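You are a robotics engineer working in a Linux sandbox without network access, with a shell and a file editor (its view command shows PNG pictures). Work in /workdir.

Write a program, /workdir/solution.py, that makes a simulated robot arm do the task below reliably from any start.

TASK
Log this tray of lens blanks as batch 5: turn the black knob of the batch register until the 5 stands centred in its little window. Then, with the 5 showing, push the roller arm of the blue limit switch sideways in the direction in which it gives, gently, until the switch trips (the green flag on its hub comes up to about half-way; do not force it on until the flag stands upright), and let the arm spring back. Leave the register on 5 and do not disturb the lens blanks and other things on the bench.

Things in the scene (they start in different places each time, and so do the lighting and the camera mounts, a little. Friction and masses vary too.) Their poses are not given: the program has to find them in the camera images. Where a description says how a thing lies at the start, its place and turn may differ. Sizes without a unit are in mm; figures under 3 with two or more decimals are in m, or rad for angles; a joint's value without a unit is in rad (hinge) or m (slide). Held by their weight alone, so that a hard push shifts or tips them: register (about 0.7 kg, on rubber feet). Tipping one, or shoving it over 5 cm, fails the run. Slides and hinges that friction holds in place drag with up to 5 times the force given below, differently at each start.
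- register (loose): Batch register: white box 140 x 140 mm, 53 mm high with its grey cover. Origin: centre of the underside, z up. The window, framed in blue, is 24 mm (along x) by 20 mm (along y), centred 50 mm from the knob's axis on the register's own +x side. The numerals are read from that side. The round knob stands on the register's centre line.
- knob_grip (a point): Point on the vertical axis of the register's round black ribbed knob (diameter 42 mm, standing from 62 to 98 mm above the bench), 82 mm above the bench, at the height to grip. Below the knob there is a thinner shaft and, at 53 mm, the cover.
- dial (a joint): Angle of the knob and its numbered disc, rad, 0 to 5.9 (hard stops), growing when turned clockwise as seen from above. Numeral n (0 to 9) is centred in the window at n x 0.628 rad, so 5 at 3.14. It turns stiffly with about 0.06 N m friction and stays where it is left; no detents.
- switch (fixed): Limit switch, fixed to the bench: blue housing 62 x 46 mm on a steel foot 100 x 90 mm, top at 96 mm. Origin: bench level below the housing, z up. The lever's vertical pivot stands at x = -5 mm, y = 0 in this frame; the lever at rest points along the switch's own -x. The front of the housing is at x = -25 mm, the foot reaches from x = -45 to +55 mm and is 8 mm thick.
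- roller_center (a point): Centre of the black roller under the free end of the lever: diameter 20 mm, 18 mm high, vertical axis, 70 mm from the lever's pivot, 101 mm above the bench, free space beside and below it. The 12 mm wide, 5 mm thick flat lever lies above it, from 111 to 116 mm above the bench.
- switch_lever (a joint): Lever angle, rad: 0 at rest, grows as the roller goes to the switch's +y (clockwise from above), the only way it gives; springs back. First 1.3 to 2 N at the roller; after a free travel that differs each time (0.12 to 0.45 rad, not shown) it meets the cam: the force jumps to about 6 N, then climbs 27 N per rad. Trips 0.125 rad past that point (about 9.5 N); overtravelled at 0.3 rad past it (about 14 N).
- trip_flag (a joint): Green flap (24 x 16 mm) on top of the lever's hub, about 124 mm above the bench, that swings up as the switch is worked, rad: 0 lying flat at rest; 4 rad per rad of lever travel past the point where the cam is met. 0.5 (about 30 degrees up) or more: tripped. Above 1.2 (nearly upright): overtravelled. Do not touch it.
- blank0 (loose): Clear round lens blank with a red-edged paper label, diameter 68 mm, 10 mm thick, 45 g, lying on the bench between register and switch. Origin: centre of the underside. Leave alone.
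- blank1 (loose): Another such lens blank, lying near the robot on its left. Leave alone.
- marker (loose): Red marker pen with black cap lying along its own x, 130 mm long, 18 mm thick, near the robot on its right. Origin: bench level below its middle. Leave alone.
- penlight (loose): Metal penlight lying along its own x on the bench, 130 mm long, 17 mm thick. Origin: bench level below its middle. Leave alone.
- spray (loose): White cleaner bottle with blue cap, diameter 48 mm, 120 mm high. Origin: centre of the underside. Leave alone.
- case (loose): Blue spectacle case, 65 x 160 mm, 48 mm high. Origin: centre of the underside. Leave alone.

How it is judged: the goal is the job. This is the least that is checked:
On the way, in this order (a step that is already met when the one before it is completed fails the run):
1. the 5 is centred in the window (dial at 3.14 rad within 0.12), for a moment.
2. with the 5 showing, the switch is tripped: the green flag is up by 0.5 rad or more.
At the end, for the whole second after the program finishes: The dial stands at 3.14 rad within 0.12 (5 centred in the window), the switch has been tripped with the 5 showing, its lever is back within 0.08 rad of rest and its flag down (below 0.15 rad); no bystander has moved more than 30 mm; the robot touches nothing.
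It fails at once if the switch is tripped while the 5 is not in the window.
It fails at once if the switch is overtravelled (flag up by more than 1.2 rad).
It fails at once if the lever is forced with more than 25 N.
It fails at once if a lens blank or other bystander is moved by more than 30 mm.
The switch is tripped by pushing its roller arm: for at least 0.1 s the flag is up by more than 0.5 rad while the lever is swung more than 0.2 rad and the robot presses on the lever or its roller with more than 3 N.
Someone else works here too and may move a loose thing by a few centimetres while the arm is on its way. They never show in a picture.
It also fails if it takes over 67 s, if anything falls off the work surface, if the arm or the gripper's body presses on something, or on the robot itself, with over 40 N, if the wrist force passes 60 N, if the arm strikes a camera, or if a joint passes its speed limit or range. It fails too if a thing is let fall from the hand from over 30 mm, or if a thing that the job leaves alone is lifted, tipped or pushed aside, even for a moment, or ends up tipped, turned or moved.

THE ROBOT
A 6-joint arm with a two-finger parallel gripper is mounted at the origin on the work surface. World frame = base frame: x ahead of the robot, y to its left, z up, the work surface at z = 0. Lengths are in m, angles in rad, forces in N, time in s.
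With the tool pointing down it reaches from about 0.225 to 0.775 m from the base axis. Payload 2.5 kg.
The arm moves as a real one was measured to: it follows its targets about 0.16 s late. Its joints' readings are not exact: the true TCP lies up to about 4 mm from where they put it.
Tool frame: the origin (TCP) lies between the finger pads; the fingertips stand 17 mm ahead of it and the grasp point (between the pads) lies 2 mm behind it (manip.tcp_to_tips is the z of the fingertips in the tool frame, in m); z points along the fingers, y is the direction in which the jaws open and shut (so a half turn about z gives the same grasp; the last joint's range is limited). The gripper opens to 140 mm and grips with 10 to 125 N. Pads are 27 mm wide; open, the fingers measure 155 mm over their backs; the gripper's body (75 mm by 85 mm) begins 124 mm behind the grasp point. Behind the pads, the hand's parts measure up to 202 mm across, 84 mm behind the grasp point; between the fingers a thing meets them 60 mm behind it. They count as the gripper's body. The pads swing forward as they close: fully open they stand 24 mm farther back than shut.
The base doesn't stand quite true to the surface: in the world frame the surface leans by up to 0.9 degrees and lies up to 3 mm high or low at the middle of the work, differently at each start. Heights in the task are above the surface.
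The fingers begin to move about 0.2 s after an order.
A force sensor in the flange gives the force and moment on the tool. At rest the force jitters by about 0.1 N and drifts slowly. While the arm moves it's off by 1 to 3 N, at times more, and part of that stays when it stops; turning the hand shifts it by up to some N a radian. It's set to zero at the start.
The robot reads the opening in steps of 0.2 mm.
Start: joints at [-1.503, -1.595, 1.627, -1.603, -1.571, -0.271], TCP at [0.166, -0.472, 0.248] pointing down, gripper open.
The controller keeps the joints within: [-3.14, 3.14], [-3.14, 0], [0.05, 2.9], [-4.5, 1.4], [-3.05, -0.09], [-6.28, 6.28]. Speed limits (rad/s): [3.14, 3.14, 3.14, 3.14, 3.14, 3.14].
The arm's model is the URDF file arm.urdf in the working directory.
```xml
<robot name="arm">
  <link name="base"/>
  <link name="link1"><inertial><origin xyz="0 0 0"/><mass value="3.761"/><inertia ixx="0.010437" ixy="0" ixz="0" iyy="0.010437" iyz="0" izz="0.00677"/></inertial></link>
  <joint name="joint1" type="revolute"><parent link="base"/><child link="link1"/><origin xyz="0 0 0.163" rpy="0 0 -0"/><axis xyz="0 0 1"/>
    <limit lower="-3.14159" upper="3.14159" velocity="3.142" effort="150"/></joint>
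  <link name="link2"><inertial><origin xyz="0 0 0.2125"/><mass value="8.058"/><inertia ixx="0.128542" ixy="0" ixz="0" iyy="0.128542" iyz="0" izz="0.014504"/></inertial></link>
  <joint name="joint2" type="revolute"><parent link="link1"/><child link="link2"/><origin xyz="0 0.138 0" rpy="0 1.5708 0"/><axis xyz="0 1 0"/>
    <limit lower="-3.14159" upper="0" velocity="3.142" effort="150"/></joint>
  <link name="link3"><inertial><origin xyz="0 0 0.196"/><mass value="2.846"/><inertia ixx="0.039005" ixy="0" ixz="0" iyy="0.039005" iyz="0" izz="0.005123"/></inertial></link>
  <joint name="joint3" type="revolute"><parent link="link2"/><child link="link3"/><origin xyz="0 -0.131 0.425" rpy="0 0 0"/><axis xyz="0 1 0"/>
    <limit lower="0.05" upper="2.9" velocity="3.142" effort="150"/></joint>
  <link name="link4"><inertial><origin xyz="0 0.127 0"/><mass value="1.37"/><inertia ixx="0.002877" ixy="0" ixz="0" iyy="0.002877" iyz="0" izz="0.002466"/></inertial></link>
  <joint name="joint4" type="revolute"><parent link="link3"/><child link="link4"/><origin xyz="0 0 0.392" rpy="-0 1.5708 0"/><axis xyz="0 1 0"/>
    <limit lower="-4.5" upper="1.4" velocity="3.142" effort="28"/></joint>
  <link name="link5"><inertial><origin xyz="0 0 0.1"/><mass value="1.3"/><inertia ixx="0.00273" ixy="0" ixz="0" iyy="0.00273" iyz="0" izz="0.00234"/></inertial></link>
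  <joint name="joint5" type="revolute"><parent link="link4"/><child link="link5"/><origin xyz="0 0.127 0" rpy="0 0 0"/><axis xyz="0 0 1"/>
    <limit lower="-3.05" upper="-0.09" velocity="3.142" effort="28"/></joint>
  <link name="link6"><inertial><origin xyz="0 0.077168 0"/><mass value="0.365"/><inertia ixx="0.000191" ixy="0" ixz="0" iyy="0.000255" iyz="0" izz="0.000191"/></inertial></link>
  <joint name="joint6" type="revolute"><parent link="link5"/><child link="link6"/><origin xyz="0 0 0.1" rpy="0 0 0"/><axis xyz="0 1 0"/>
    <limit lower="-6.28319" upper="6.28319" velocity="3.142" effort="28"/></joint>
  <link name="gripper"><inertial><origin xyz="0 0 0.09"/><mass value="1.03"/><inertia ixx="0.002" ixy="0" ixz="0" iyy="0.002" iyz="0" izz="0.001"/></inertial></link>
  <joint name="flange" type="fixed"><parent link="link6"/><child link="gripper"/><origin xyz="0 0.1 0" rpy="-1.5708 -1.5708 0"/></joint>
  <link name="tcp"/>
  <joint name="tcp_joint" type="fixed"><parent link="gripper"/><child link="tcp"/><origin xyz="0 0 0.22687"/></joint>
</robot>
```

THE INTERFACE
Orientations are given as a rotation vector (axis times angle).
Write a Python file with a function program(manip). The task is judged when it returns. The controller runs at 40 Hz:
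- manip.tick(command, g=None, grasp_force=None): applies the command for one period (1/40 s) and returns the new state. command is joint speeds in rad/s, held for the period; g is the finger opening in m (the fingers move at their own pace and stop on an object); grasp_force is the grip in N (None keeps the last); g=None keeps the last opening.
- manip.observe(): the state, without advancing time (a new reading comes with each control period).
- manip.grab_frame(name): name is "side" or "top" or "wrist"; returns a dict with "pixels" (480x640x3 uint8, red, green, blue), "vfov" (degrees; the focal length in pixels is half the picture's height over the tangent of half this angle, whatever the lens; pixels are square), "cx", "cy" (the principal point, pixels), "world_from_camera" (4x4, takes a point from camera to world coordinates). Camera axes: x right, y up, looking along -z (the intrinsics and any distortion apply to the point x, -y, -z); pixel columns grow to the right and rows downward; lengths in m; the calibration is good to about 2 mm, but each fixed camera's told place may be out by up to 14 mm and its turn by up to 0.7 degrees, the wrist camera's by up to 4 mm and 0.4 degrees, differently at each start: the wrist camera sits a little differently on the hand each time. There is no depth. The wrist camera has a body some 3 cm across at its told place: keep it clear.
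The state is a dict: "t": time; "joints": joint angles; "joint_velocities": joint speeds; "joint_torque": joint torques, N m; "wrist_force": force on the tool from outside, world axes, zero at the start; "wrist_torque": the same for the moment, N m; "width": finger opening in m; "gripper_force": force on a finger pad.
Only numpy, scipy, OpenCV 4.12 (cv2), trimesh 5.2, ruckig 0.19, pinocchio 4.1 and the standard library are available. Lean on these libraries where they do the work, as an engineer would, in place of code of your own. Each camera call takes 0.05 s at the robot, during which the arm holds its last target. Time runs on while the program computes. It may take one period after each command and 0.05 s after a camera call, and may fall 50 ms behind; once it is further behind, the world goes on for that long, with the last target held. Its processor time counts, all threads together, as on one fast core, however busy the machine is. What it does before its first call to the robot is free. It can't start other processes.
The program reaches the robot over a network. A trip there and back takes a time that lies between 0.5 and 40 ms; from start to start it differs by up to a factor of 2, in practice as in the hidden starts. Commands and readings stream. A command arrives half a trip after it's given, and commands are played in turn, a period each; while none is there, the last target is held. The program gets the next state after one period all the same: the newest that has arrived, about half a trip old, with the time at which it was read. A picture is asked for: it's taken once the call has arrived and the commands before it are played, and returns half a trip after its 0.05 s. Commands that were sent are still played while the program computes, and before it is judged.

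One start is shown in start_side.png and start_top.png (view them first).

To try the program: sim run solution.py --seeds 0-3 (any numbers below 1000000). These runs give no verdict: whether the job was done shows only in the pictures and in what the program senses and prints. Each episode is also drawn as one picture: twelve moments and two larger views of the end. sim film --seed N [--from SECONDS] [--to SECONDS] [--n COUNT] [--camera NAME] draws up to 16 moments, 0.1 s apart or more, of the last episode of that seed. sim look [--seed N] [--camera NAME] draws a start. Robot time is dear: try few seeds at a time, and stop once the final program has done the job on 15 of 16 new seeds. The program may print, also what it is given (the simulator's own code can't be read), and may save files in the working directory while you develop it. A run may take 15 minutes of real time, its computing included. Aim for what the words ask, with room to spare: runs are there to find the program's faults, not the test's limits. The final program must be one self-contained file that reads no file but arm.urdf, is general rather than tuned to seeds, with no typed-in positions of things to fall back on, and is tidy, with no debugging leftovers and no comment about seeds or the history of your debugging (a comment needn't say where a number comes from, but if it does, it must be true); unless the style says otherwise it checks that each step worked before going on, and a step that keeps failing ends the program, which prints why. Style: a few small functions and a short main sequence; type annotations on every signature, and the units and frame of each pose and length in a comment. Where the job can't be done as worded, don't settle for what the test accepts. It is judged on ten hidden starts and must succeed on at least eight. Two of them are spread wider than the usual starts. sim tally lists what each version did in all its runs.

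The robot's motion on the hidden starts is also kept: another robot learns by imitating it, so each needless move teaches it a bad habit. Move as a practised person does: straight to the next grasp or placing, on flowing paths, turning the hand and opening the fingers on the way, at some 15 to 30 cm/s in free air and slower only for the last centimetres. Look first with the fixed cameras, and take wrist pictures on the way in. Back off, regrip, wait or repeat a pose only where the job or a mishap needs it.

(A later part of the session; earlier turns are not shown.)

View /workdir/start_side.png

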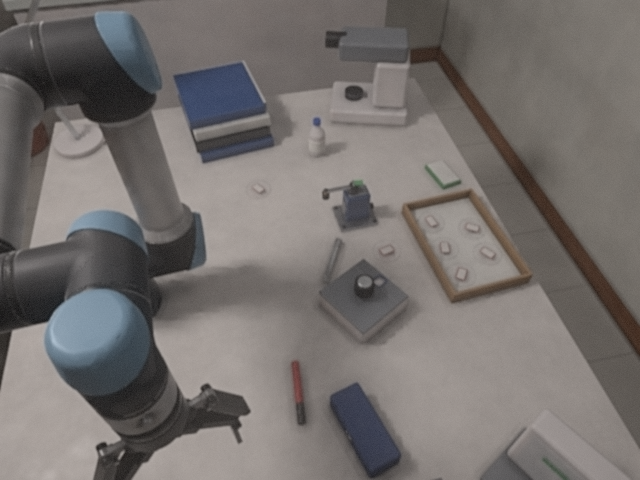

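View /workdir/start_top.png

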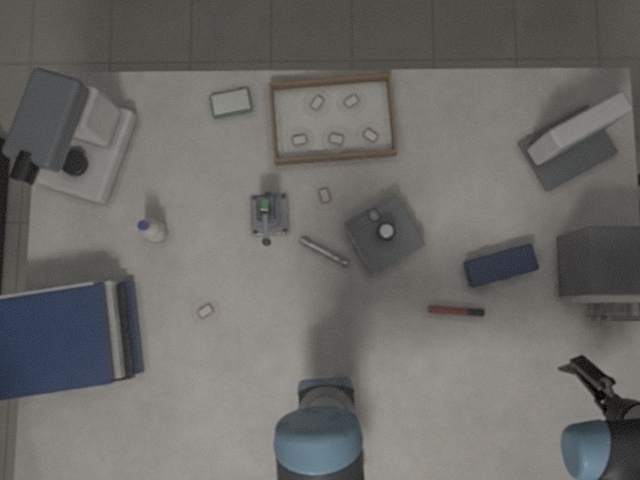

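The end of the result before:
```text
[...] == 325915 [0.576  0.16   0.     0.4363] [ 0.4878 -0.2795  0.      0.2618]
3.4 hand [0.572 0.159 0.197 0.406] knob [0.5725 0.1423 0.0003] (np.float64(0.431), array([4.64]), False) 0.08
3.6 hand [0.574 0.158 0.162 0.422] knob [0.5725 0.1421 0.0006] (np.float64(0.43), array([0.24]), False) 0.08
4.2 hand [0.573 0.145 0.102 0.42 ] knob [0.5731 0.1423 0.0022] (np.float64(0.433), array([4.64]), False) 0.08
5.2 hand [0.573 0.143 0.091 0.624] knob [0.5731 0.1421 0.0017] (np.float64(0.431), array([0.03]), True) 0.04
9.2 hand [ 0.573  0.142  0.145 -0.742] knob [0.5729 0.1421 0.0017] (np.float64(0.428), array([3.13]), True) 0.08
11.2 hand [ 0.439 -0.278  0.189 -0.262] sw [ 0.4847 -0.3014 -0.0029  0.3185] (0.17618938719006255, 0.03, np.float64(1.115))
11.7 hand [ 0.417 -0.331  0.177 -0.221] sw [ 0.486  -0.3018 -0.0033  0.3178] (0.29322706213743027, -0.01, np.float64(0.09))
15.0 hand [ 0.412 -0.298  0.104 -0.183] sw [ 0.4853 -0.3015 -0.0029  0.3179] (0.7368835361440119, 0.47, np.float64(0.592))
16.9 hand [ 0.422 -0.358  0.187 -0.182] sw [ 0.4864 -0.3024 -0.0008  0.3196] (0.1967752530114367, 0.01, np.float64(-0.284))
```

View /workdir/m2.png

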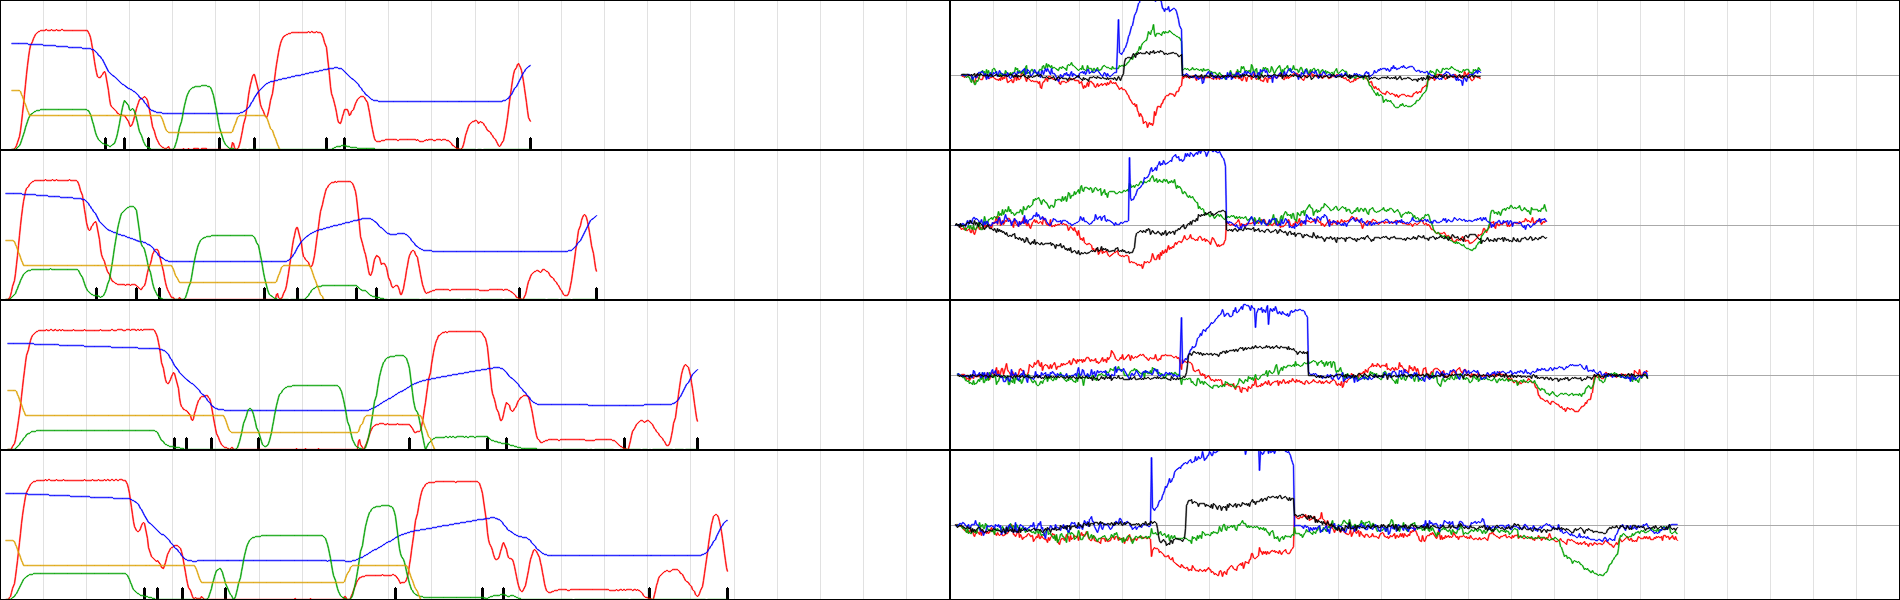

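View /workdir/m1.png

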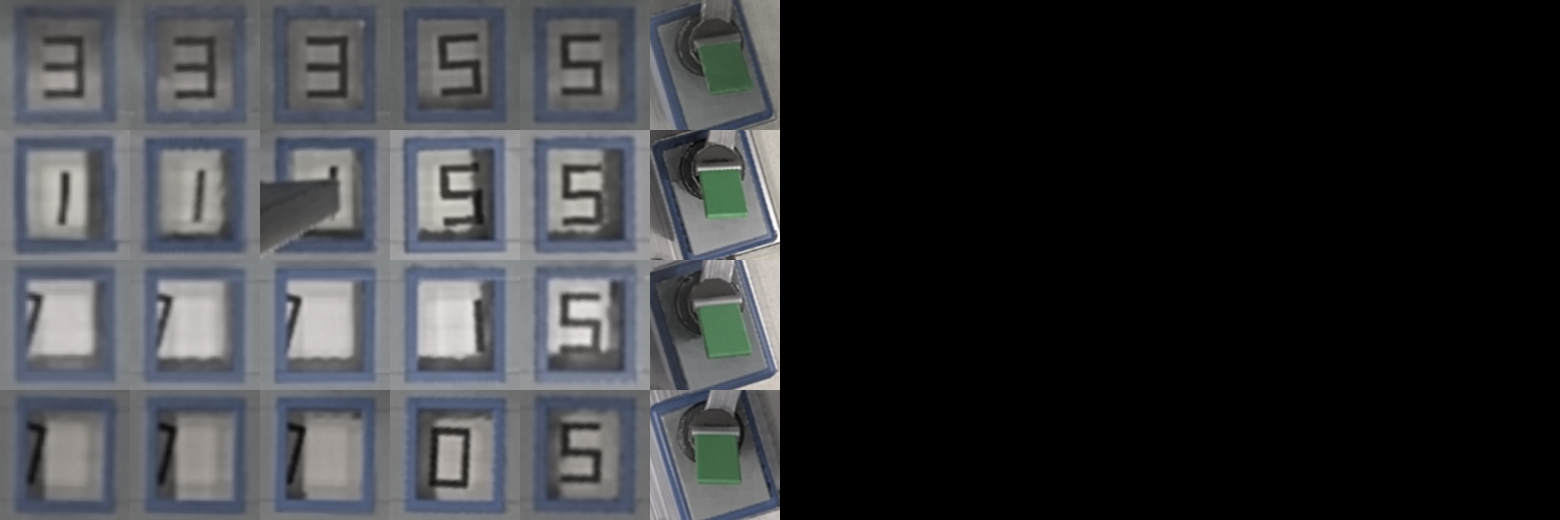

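```bash
cd /workdir && md5sum solution.py && sim run solution.py --seeds 400-403
```

```text
282409bee63103e3e925ddb94fde49a4  solution.py
seed 400: ran (15.4 s, 0.29 s of it while the program computed)
  peaks (forces smoothed over 0.04 s; joint_speed as a share of its limit): {'wrist_N': 21.5, 'joint_speed': 0.66}
  printed:
    Register set: dial at 3.14 rad.
    Switch tripped: flag up by 0.72 rad.
    Lever back at -0.01 rad.
seed 401: ran (17.92 s, 0.17 s of it while the program computed)
  peaks (forces smoothed over 0.04 s; joint_speed as a share of its limit): {'wrist_N': 24.32, 'joint_speed': 0.7}
  printed:
    Register set: dial at 3.11 rad.
    Switch tripped: flag up by 0.70 rad.
    Lever back at 0.00 rad.
seed 402: ran (15.69 s, 0.13 s of it while the program computed)
  peaks (forces smoothed over 0.04 s; joint_speed as a share of its limit): {'wrist_N': 20.9, 'joint_speed': 0.67}
  printed:
    Register set: dial at 3.13 rad.
    Switch tripped: flag up by 0.72 rad.
    Lever back at -0.00 rad.
seed 403: ran (16.16 s, 0.15 s of it while the program computed)
  peaks (forces smoothed over 0.04 s; joint_speed as a share of its limit): {'wrist_N': 21.03, 'joint_speed': 0.69}
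  printed:
    Register set: dial at 3.12 rad.
    Switch tripped: flag up by 0.68 rad.
    Lever back at 0.02 rad.
seed 400 drawn, picture: /workdir/pics/film_36_400.png
seed 401 drawn, picture: /workdir/pics/film_36_401.png
seed 402 drawn, picture: /workdir/pics/film_36_402.png
seed 403 drawn, picture: /workdir/pics/film_36_403.png
4 run
```

View /workdir/pics/film_36_401.png

```bash
cd /workdir && sim run solution.py --seeds 404-407
```

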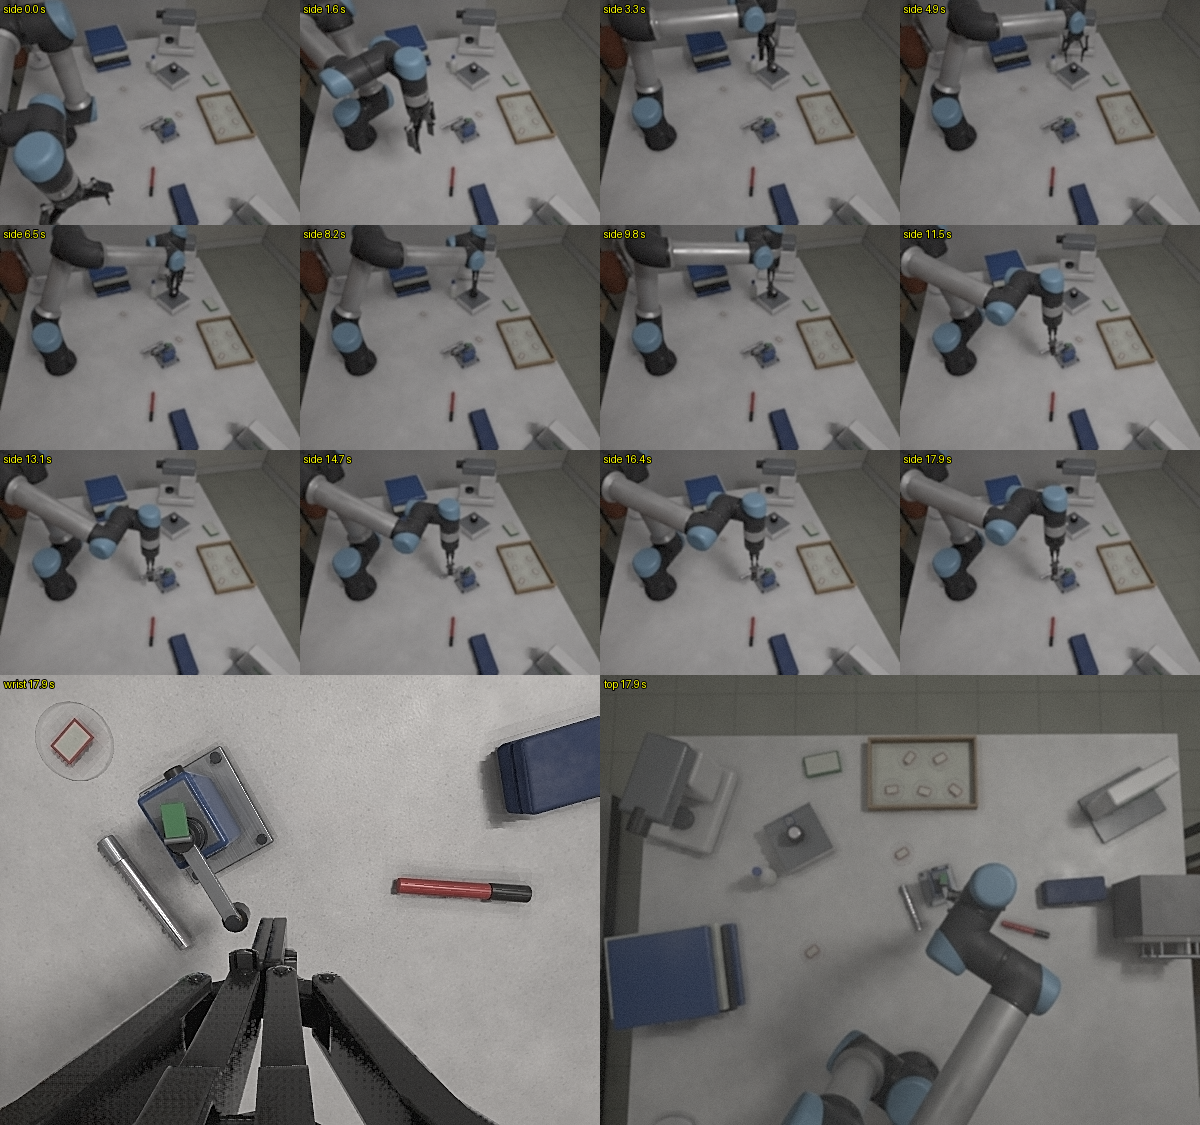

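```text
seed 404: ran (17.79 s, 0.56 s of it while the program computed)
  peaks (forces smoothed over 0.04 s; joint_speed as a share of its limit): {'wrist_N': 19.15, 'joint_speed': 0.69}
  printed:
    Register set: dial at 3.13 rad.
    Switch tripped: flag up by 0.70 rad.
    Lever back at -0.00 rad.
seed 405: ran (16.64 s, 0.41 s of it while the program computed)
  peaks (forces smoothed over 0.04 s; joint_speed as a share of its limit): {'wrist_N': 24.07, 'joint_speed': 0.7}
  printed:
    Register set: dial at 3.12 rad.
    Switch tripped: flag up by 0.65 rad.
    Lever back at -0.00 rad.
seed 406: ran (17.26 s, 0.28 s of it while the program computed)
  peaks (forces smoothed over 0.04 s; joint_speed as a share of its limit): {'wrist_N': 21.99, 'joint_speed': 0.69}
  printed:
    Register set: dial at 3.14 rad.
    Switch tripped: flag up by 0.66 rad.
    Lever back at 0.01 rad.
seed 407: ran (18.11 s, 0.5 s of it while the program computed)
  peaks (forces smoothed over 0.04 s; joint_speed as a share of its limit): {'wrist_N': 18.7, 'joint_speed': 0.69}
  printed:
    Register set: dial at 3.13 rad.
    Switch tripped: flag up by 0.67 rad.
    Lever back at -0.03 rad.
seed 404 drawn, picture: /workdir/pics/film_40_404.png
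seed 405 drawn, picture: /workdir/pics/film_40_405.png
seed 406 drawn, picture: /workdir/pics/film_40_406.png
seed 407 drawn, picture: /workdir/pics/film_40_407.png
4 run
```

```bash
cd /workdir && sim run solution.py --seeds 408-411
```

```text
seed 408: ran (17.55 s, 0.57 s of it while the program computed)
  peaks (forces smoothed over 0.04 s; joint_speed as a share of its limit): {'wrist_N': 19.68, 'joint_speed': 0.68}
  printed:
    Register set: dial at 3.14 rad.
    Switch tripped: flag up by 0.69 rad.
    Lever back at -0.03 rad.
seed 409: ran (17.03 s, 0.28 s of it while the program computed)
  peaks (forces smoothed over 0.04 s; joint_speed as a share of its limit): {'wrist_N': 19.09, 'joint_speed': 0.47}
  printed:
    Register set: dial at 3.14 rad.
    Switch tripped: flag up by 0.70 rad.
    Lever back at 0.01 rad.
seed 410: ran (16.61 s, 0.55 s of it while the program computed)
  peaks (forces smoothed over 0.04 s; joint_speed as a share of its limit): {'wrist_N': 19.57, 'joint_speed': 0.67}
  printed:
    Register set: dial at 3.13 rad.
    Switch tripped: flag up by 0.77 rad.
    Lever back at 0.01 rad.
seed 411: ran (16.6 s, 0.49 s of it while the program computed)
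  peaks (forces smoothed over 0.04 s; joint_speed as a share of its limit): {'wrist_N': 22.13, 'joint_speed': 0.69}
  printed:
    Register set: dial at 3.11 rad.
    Switch tripped: flag up by 0.67 rad.
    Lever back at 0.04 rad.
seed 408 drawn, picture: /workdir/pics/film_44_408.png
seed 409 drawn, picture: /workdir/pics/film_44_409.png
seed 410 drawn, picture: /workdir/pics/film_44_410.png
seed 411 drawn, picture: /workdir/pics/film_44_411.png
4 run
```

```bash
cd /workdir && sim run solution.py --seeds 412-415; sim tally | tail -3
```

```text
seed 412: ran (17.57 s, 0.24 s of it while the program computed)
  peaks (forces smoothed over 0.04 s; joint_speed as a share of its limit): {'wrist_N': 20.41, 'joint_speed': 0.7}
  printed:
    Register set: dial at 3.14 rad.
    Switch tripped: flag up by 0.73 rad.
    Lever back at -0.02 rad.
seed 413: ran (17.44 s, 0.11 s of it while the program computed)
  peaks (forces smoothed over 0.04 s; joint_speed as a share of its limit): {'wrist_N': 19.37, 'joint_speed': 0.69}
  printed:
    Register set: dial at 3.13 rad.
    Switch tripped: flag up by 0.68 rad.
    Lever back at -0.01 rad.
seed 414: ran (16.96 s, 0.07 s of it while the program computed)
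  peaks (forces smoothed over 0.04 s; joint_speed as a share of its limit): {'wrist_N': 20.97, 'joint_speed': 0.69}
  printed:
    Register set: dial at 3.13 rad.
    Switch tripped: flag up by 0.75 rad.
    Lever back at -0.02 rad.
seed 415: ran (15.21 s, 0.07 s of it while the program computed)
  peaks (forces smoothed over 0.04 s; joint_speed as a share of its limit): {'wrist_N': 23.67, 'joint_speed': 0.67}
  printed:
    Register set: dial at 3.14 rad.
    Switch tripped: flag up by 0.73 rad.
    Lever back at -0.01 rad.
seed 412 drawn, picture: /workdir/pics/film_48_412.png
seed 413 drawn, picture: /workdir/pics/film_48_413.png
seed 414 drawn, picture: /workdir/pics/film_48_414.png
seed 415 drawn, picture: /workdir/pics/film_48_415.png
4 run
version 9, solution.py: 8 runs, on seeds 300-307; peak wrist force 29 N, highest fall 0 mm, largest shift of a thing to be left alone 0 mm
version 10, dev/run.py: 4 runs, on seeds 302-304,307; peak wrist force 29 N, highest fall 0 mm, largest shift of a thing to be left alone 0 mm
version 11, solution.py as it stands: 16 runs, on seeds 400-415; peak wrist force 24 N, highest fall 0 mm, largest shift of a thing to be left alone 0 mm
```

```bash
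cd /workdir && sim film --seed 405 --from 7 --to 16.6 --n 16 --camera wrist; sim film --help 2>&1 | head -20
```

```text
picture: /workdir/pics/part_4_405.png
usage: sim film [-h] [--seed SEED] [--from START] [--to STOP] [--n N]
                [--camera CAMERA]

options:
  -h, --help       show this help message and exit
  --seed SEED
  --from START
  --to STOP
  --n N
  --camera CAMERA
```

View /workdir/pics/part_4_405.png

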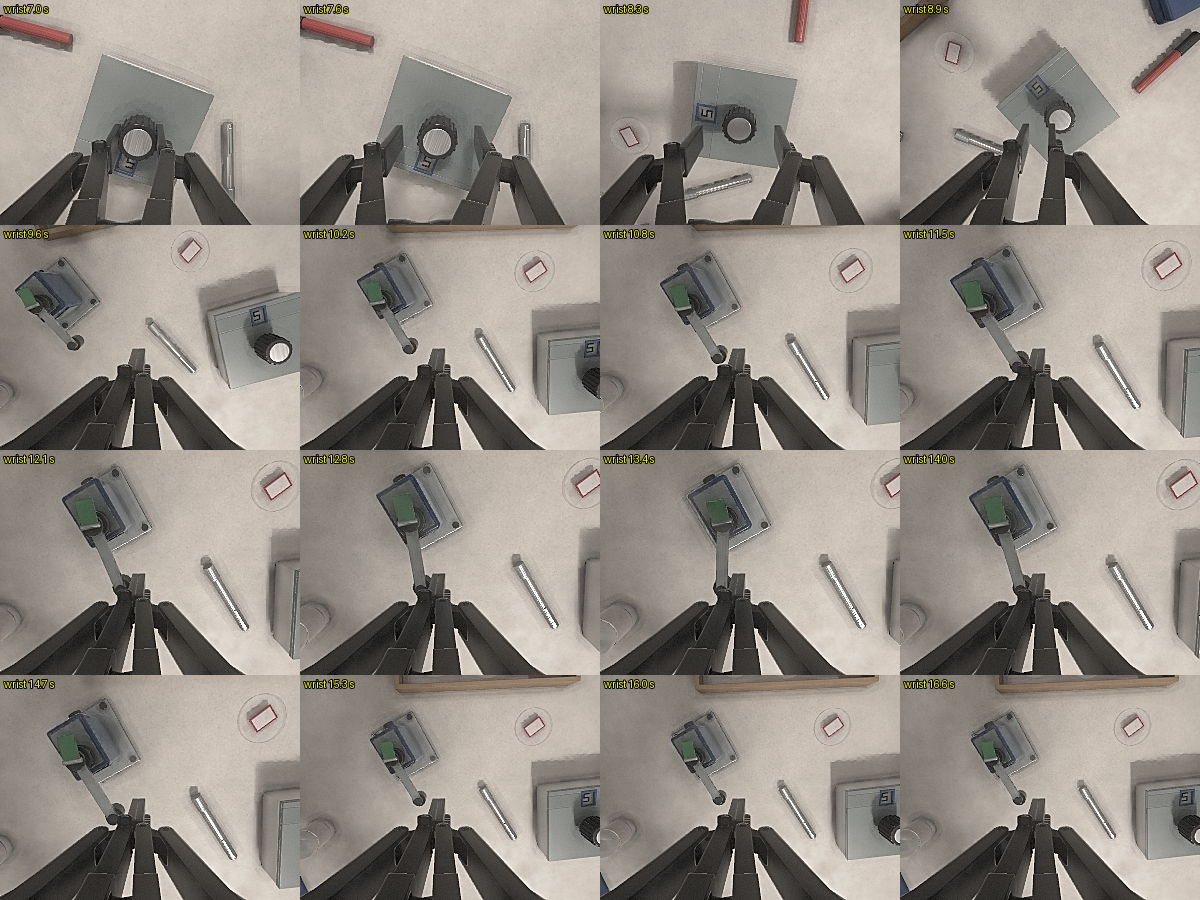

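```bash
cd /workdir && cat > dev/chk.py <<'E'
import subprocess,cv2,numpy as np
T={400:15.4,401:17.92,402:15.69,403:16.16,404:17.79,405:16.64,406:17.26,407:18.11,408:17.55,409:17.03,410:16.61,411:16.6,412:17.57,413:17.44,414:16.96,415:15.21}
for s,t in T.items():
    o=subprocess.run(f'sim film --seed {s} --from {t-9.3:.2f} --to {t-3.15:.2f} --n 12 --camera wrist',shell=True,capture_output=True,text=True).stdout
    p=o.split()[-1];print(s,p,cv2.imread(p).shape)
E
python dev/chk.py
```

```text
400 /workdir/pics/part_5_400.png (675, 1200, 3)
401 /workdir/pics/part_6_401.png (675, 1200, 3)
402 /workdir/pics/part_7_402.png (675, 1200, 3)
403 /workdir/pics/part_8_403.png (675, 1200, 3)
404 /workdir/pics/part_9_404.png (675, 1200, 3)
405 /workdir/pics/part_10_405.png (675, 1200, 3)
406 /workdir/pics/part_11_406.png (675, 1200, 3)
407 /workdir/pics/part_12_407.png (675, 1200, 3)
408 /workdir/pics/part_13_408.png (675, 1200, 3)
409 /workdir/pics/part_14_409.png (675, 1200, 3)
410 /workdir/pics/part_15_410.png (675, 1200, 3)
411 /workdir/pics/part_16_411.png (675, 1200, 3)
412 /workdir/pics/part_17_412.png (675, 1200, 3)
413 /workdir/pics/part_18_413.png (675, 1200, 3)
414 /workdir/pics/part_19_414.png (675, 1200, 3)
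415 /workdir/pics/part_20_415.png (675, 1200, 3)
```

```bash
cd /workdir && python - <<'E'
import cv2,numpy as np
rows=[]
for i,s in enumerate(range(400,416)):
    im=cv2.imread(f'pics/part_{5+i}_{s}.png')
    f=lambda k: im[(k//4)*225:(k//4)*225+175,(k%4)*300:(k%4)*300+300]
    r=np.hstack([cv2.resize(x,None,fx=1.5,fy=1.5,interpolation=cv2.INTER_CUBIC) for x in (f(1),f(2),f(3),f(11))])
    cv2.putText(r,str(s),(380,20),0,.7,(0,0,255),2);rows.append(r)
for k in range(4):cv2.imwrite(f'c{k}.png',np.vstack(rows[4*k:4*k+4]))
E
```

View /workdir/c0.png

View /workdir/c1.png

View /workdir/c2.png

View /workdir/c3.png

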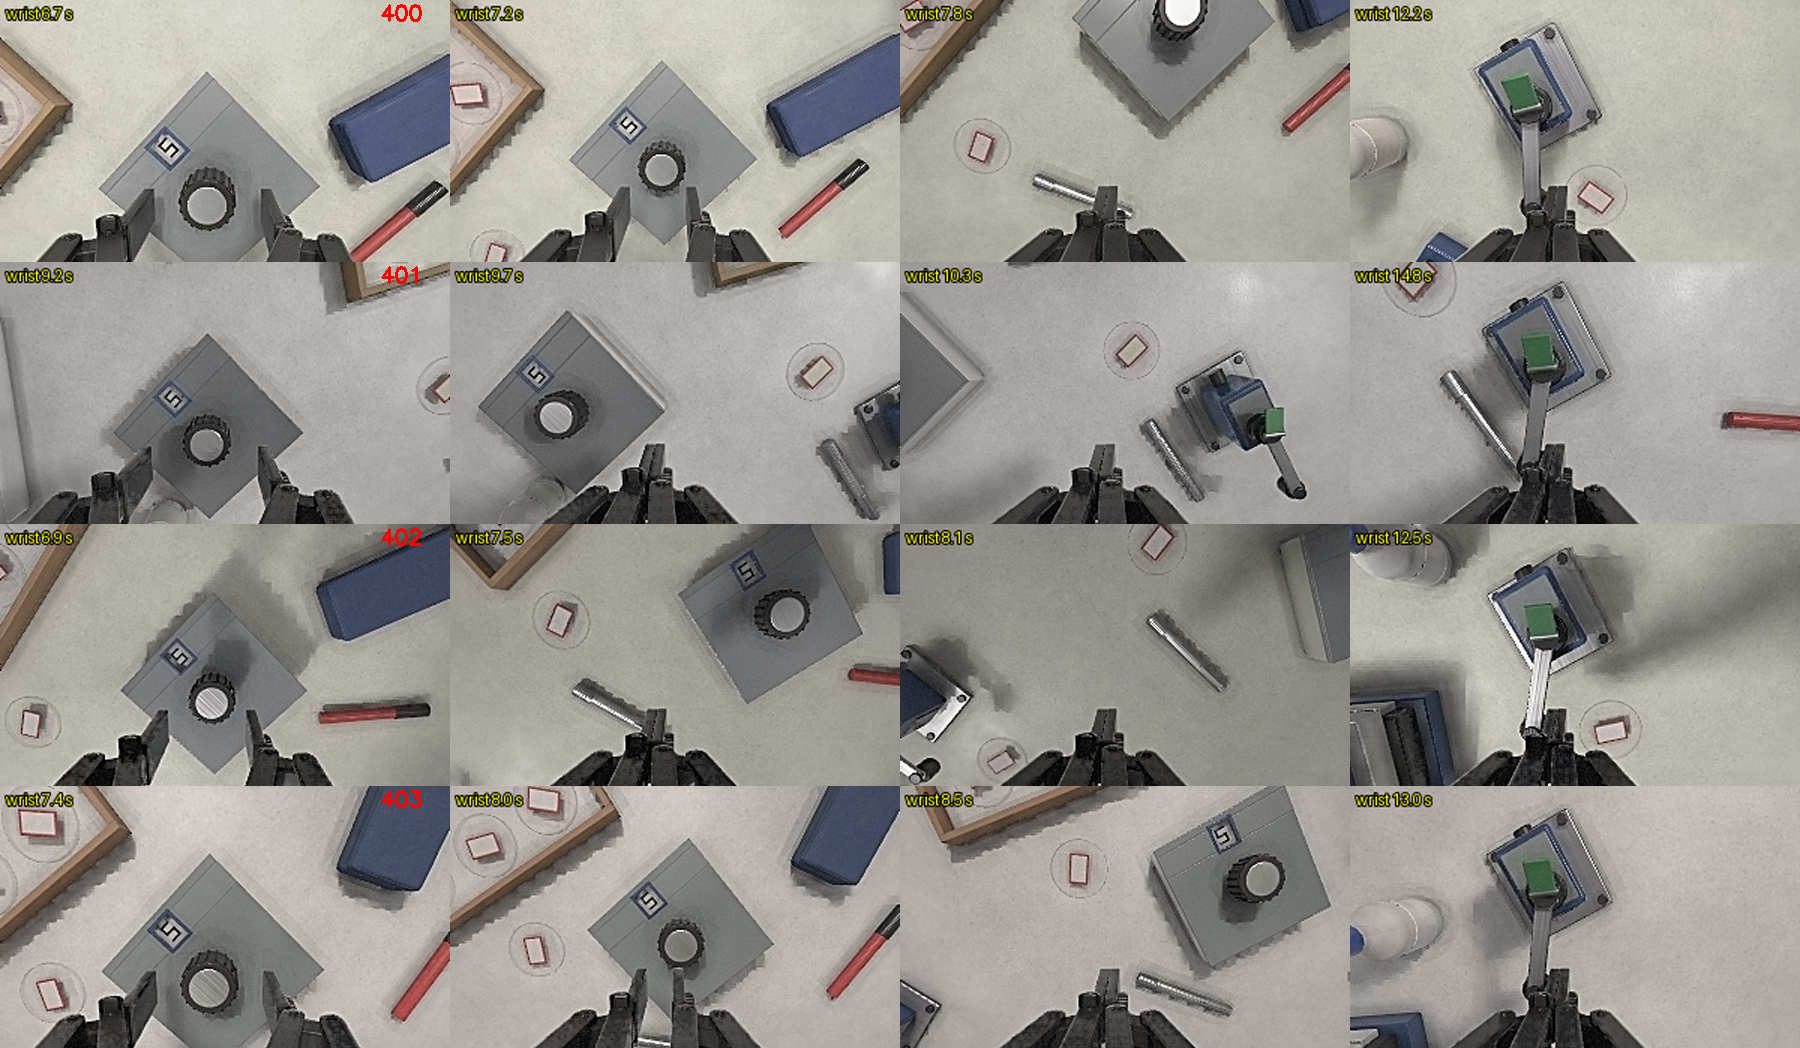

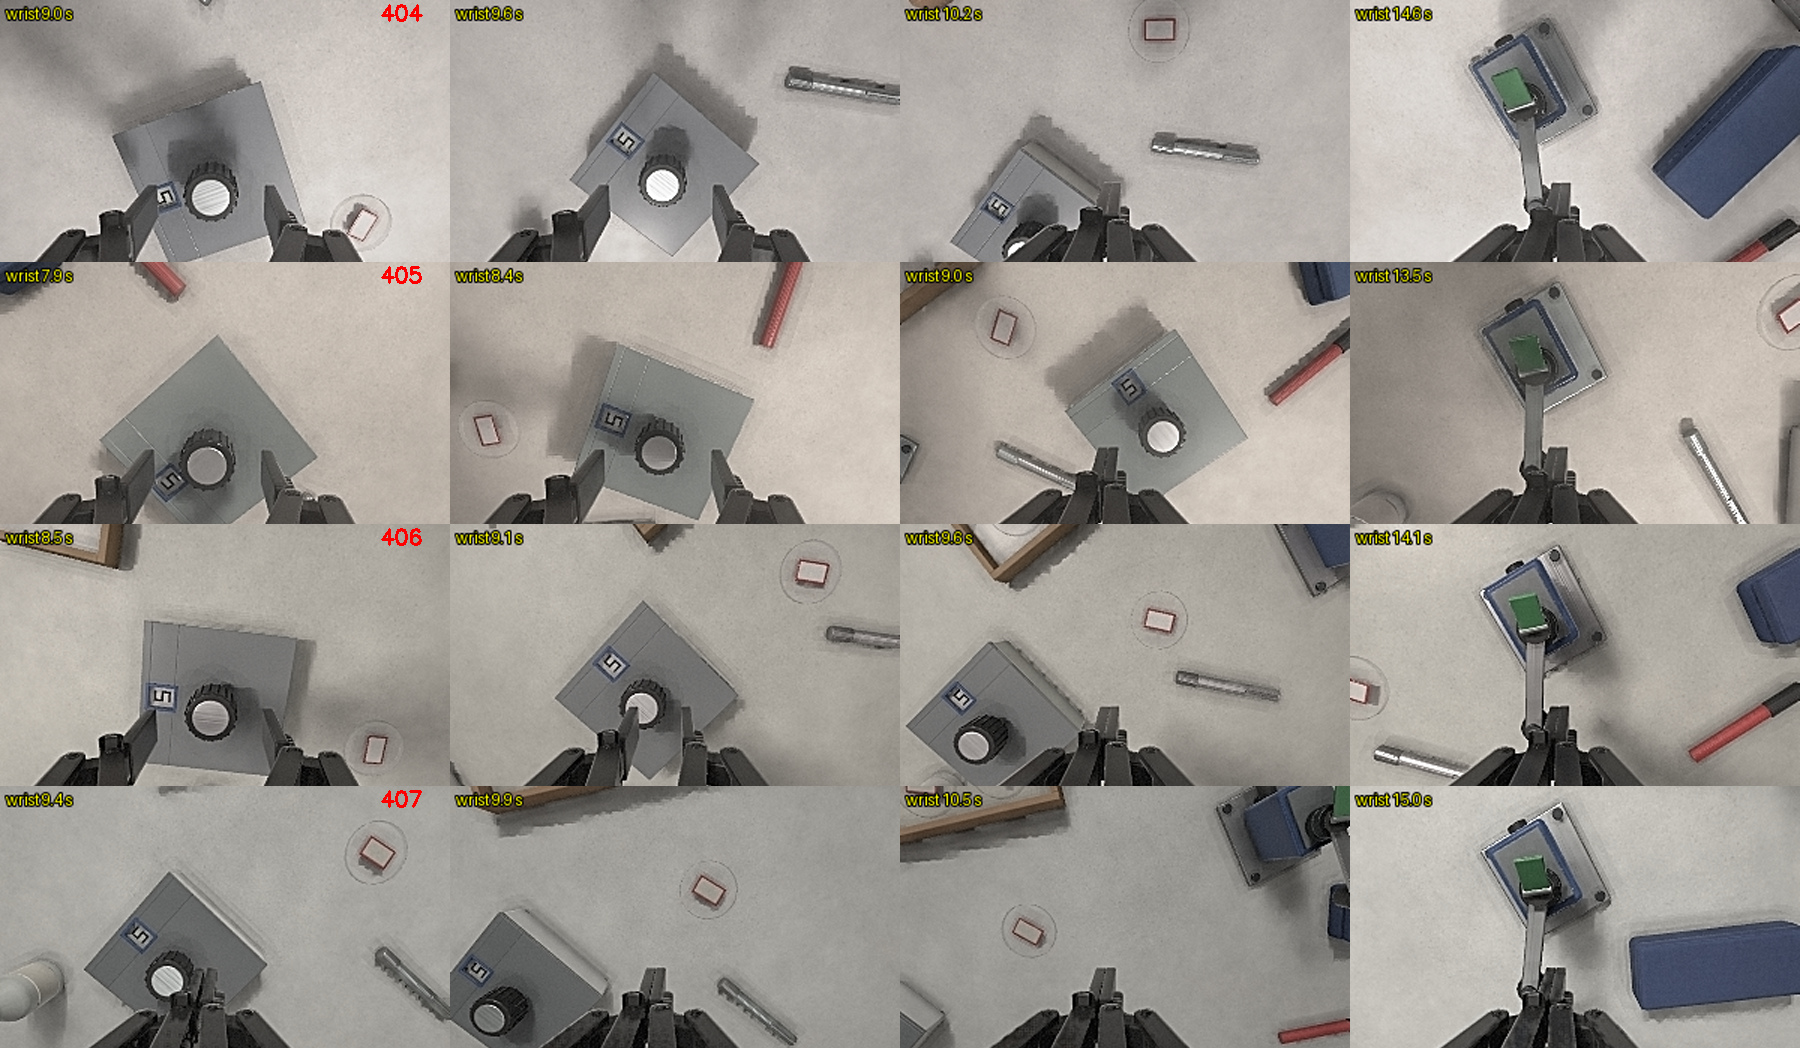

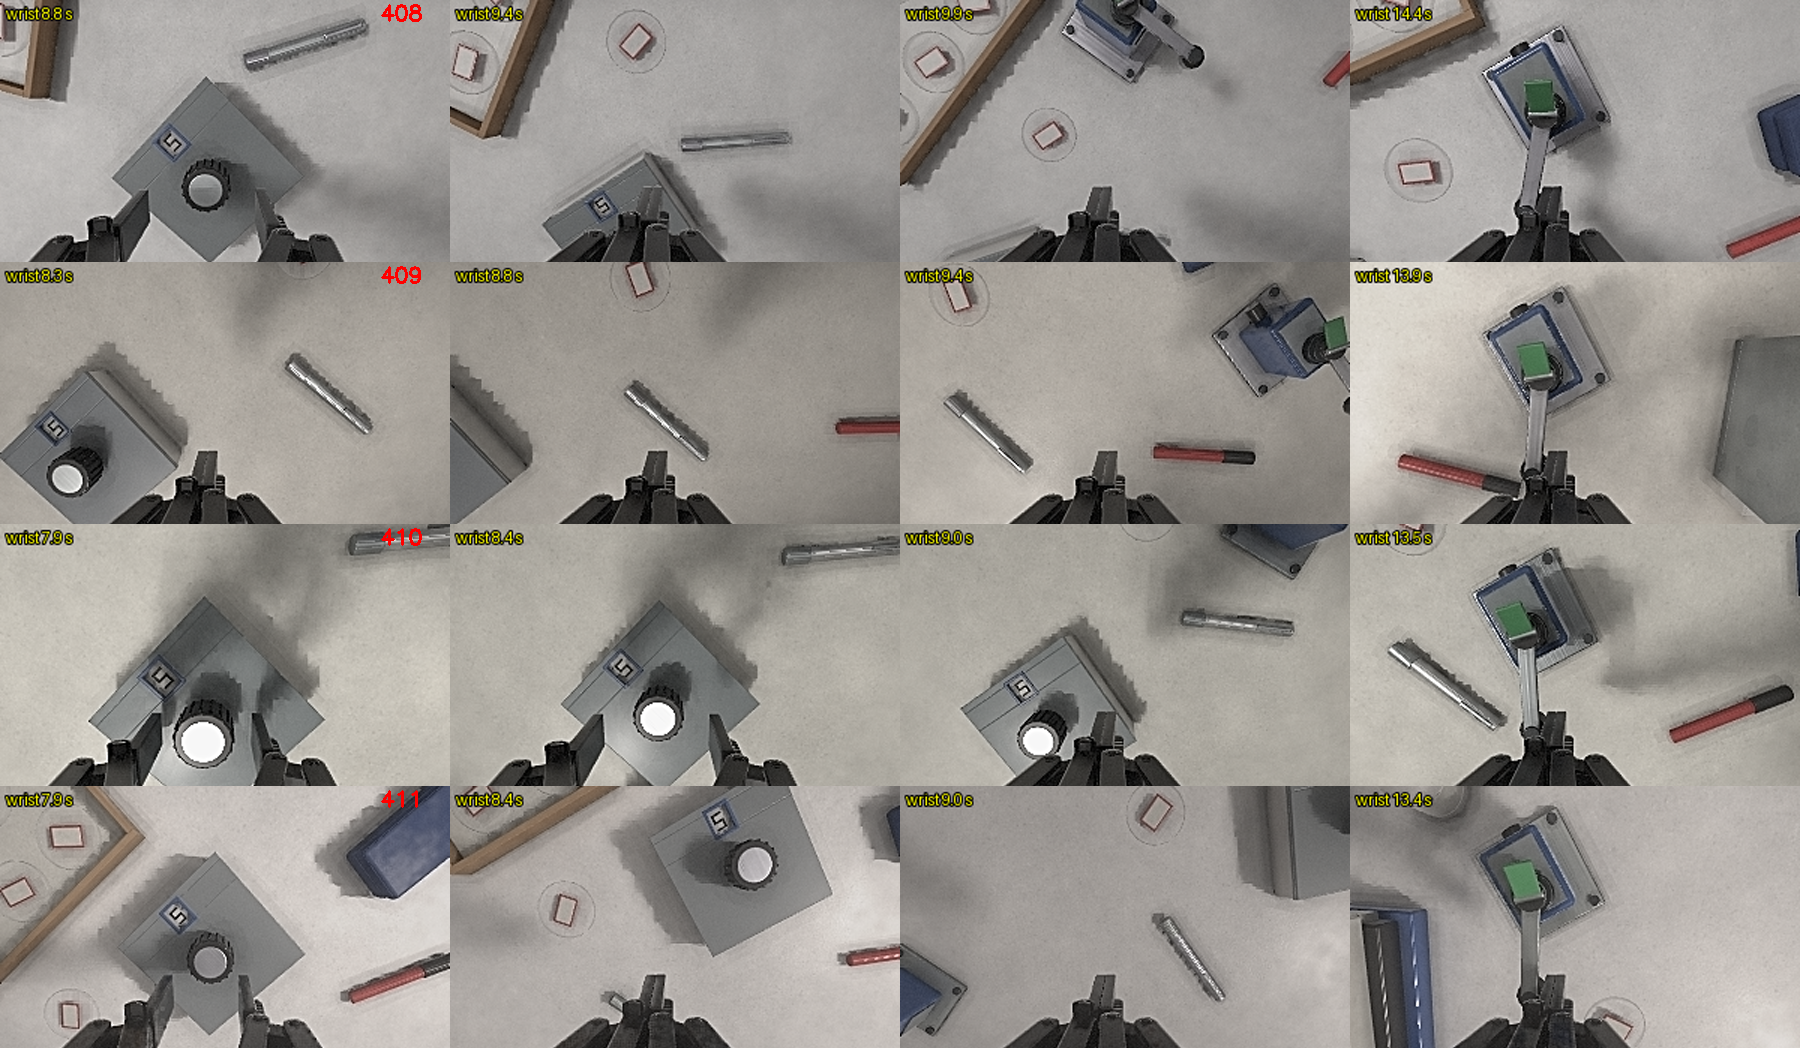

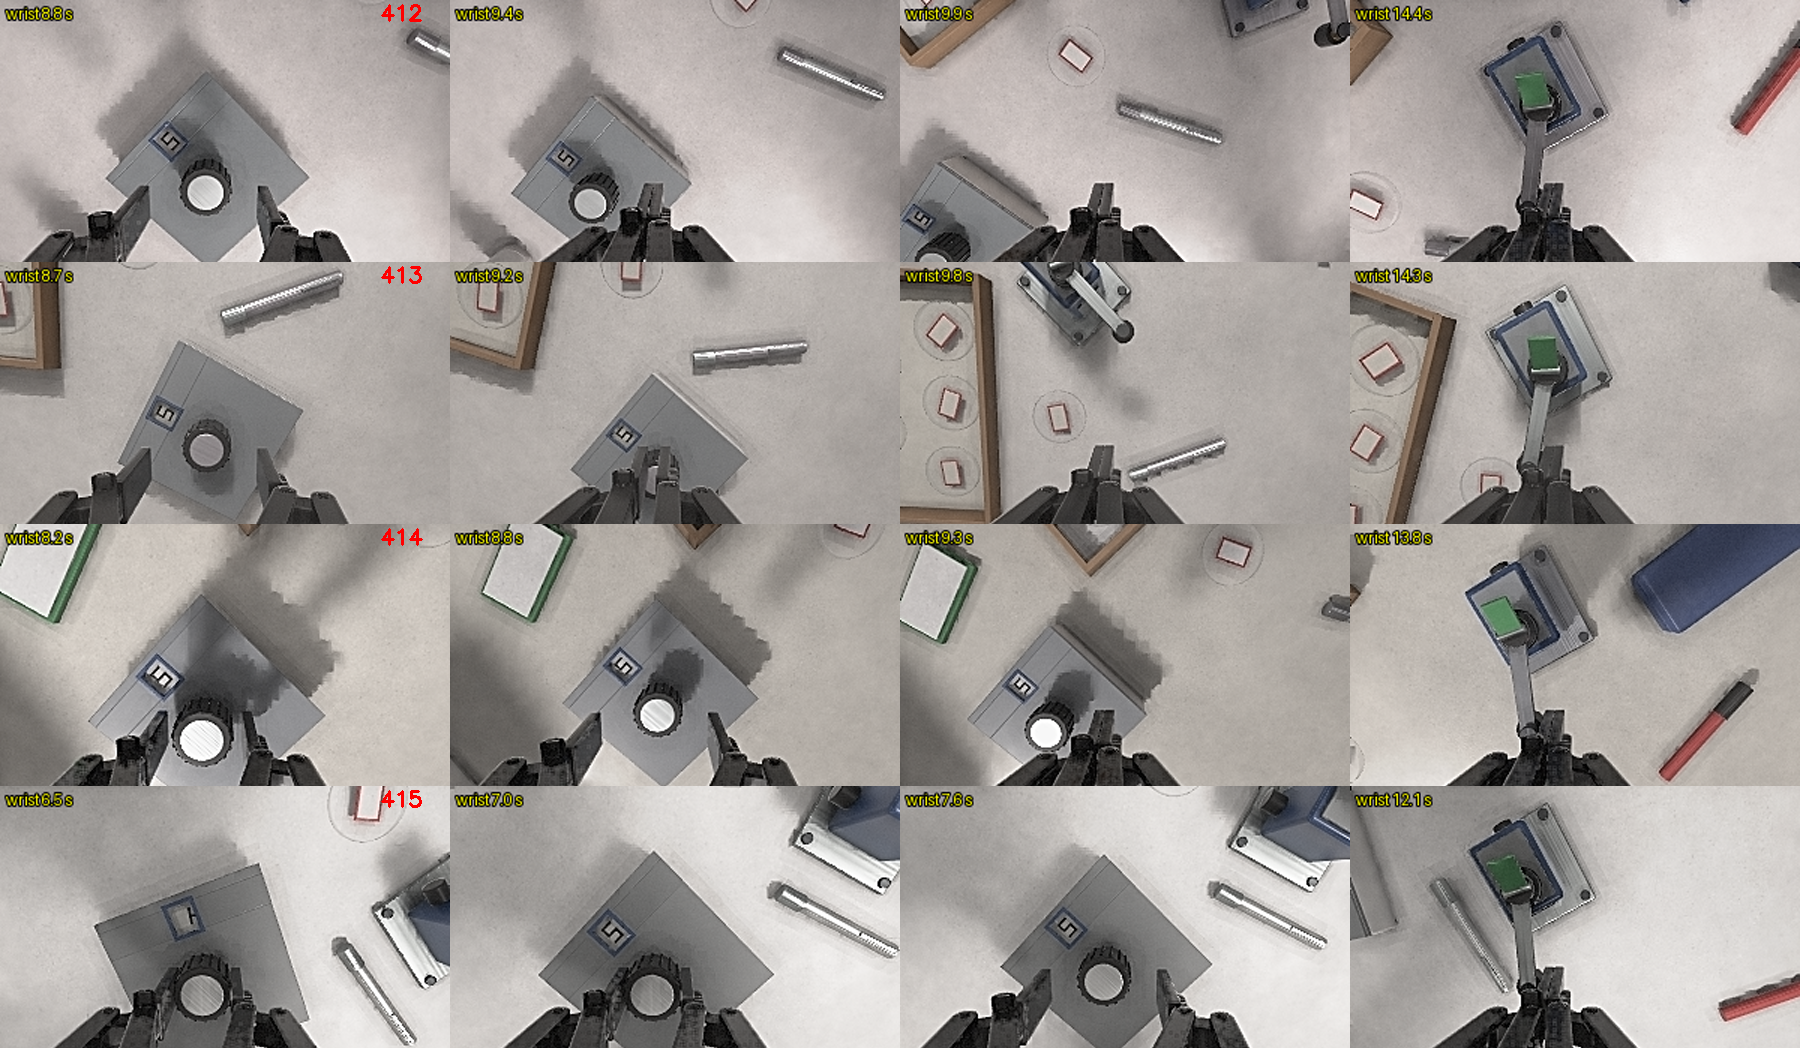

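```bash
cd /workdir && python - <<'E'
import cv2,numpy as np,glob
ims=[]
for s in range(400,416):
    im=cv2.imread(glob.glob(f'pics/film_*_{s}.png')[0])[675:975,30:430].copy();cv2.putText(im,str(s),(340,20),0,.7,(0,0,255),2);ims.append(im)
cv2.imwrite('c0.png',np.vstack([np.hstack(ims[i:i+4]) for i in range(0,16,4)]))
E
md5sum solution.py; wc -l solution.py; grep -n -i "seed\|debug\|open(" solution.py; rm -f c1.png c2.png c3.png m1.png m2.png
```

View /workdir/c0.png

```text
282409bee63103e3e925ddb94fde49a4  solution.py
820 solution.py
```

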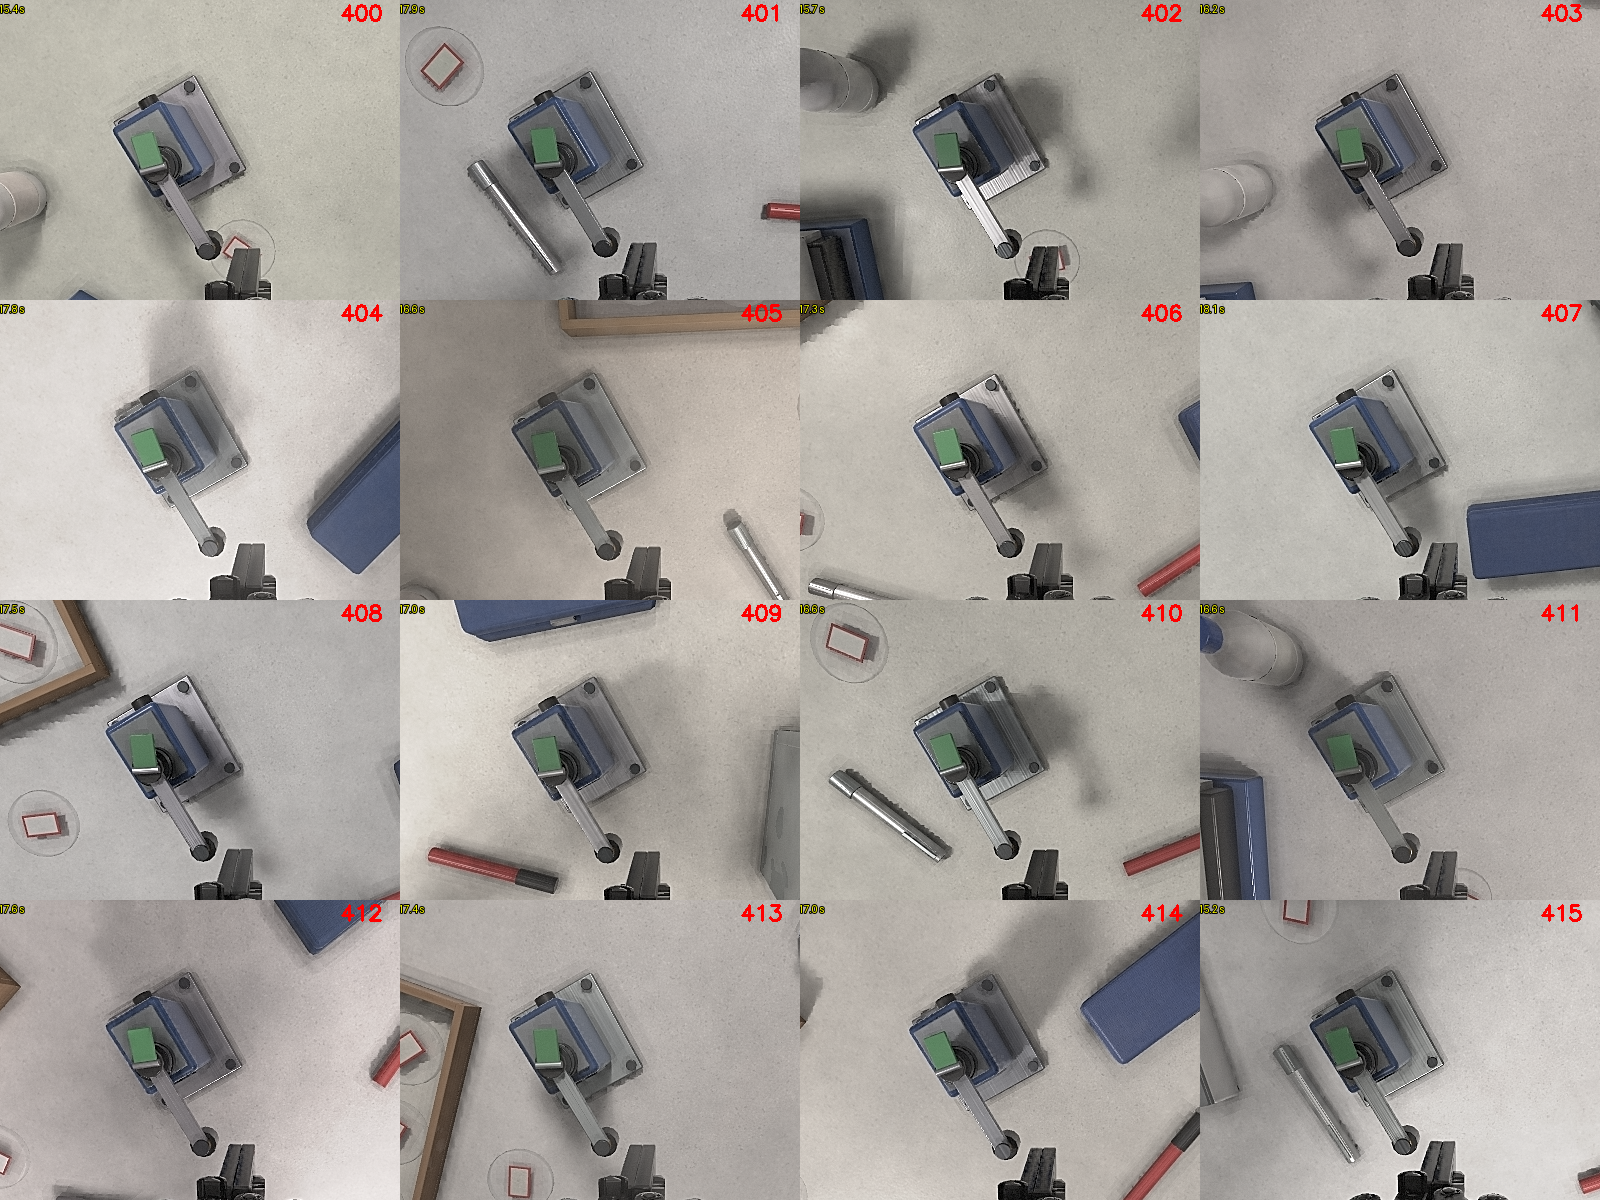

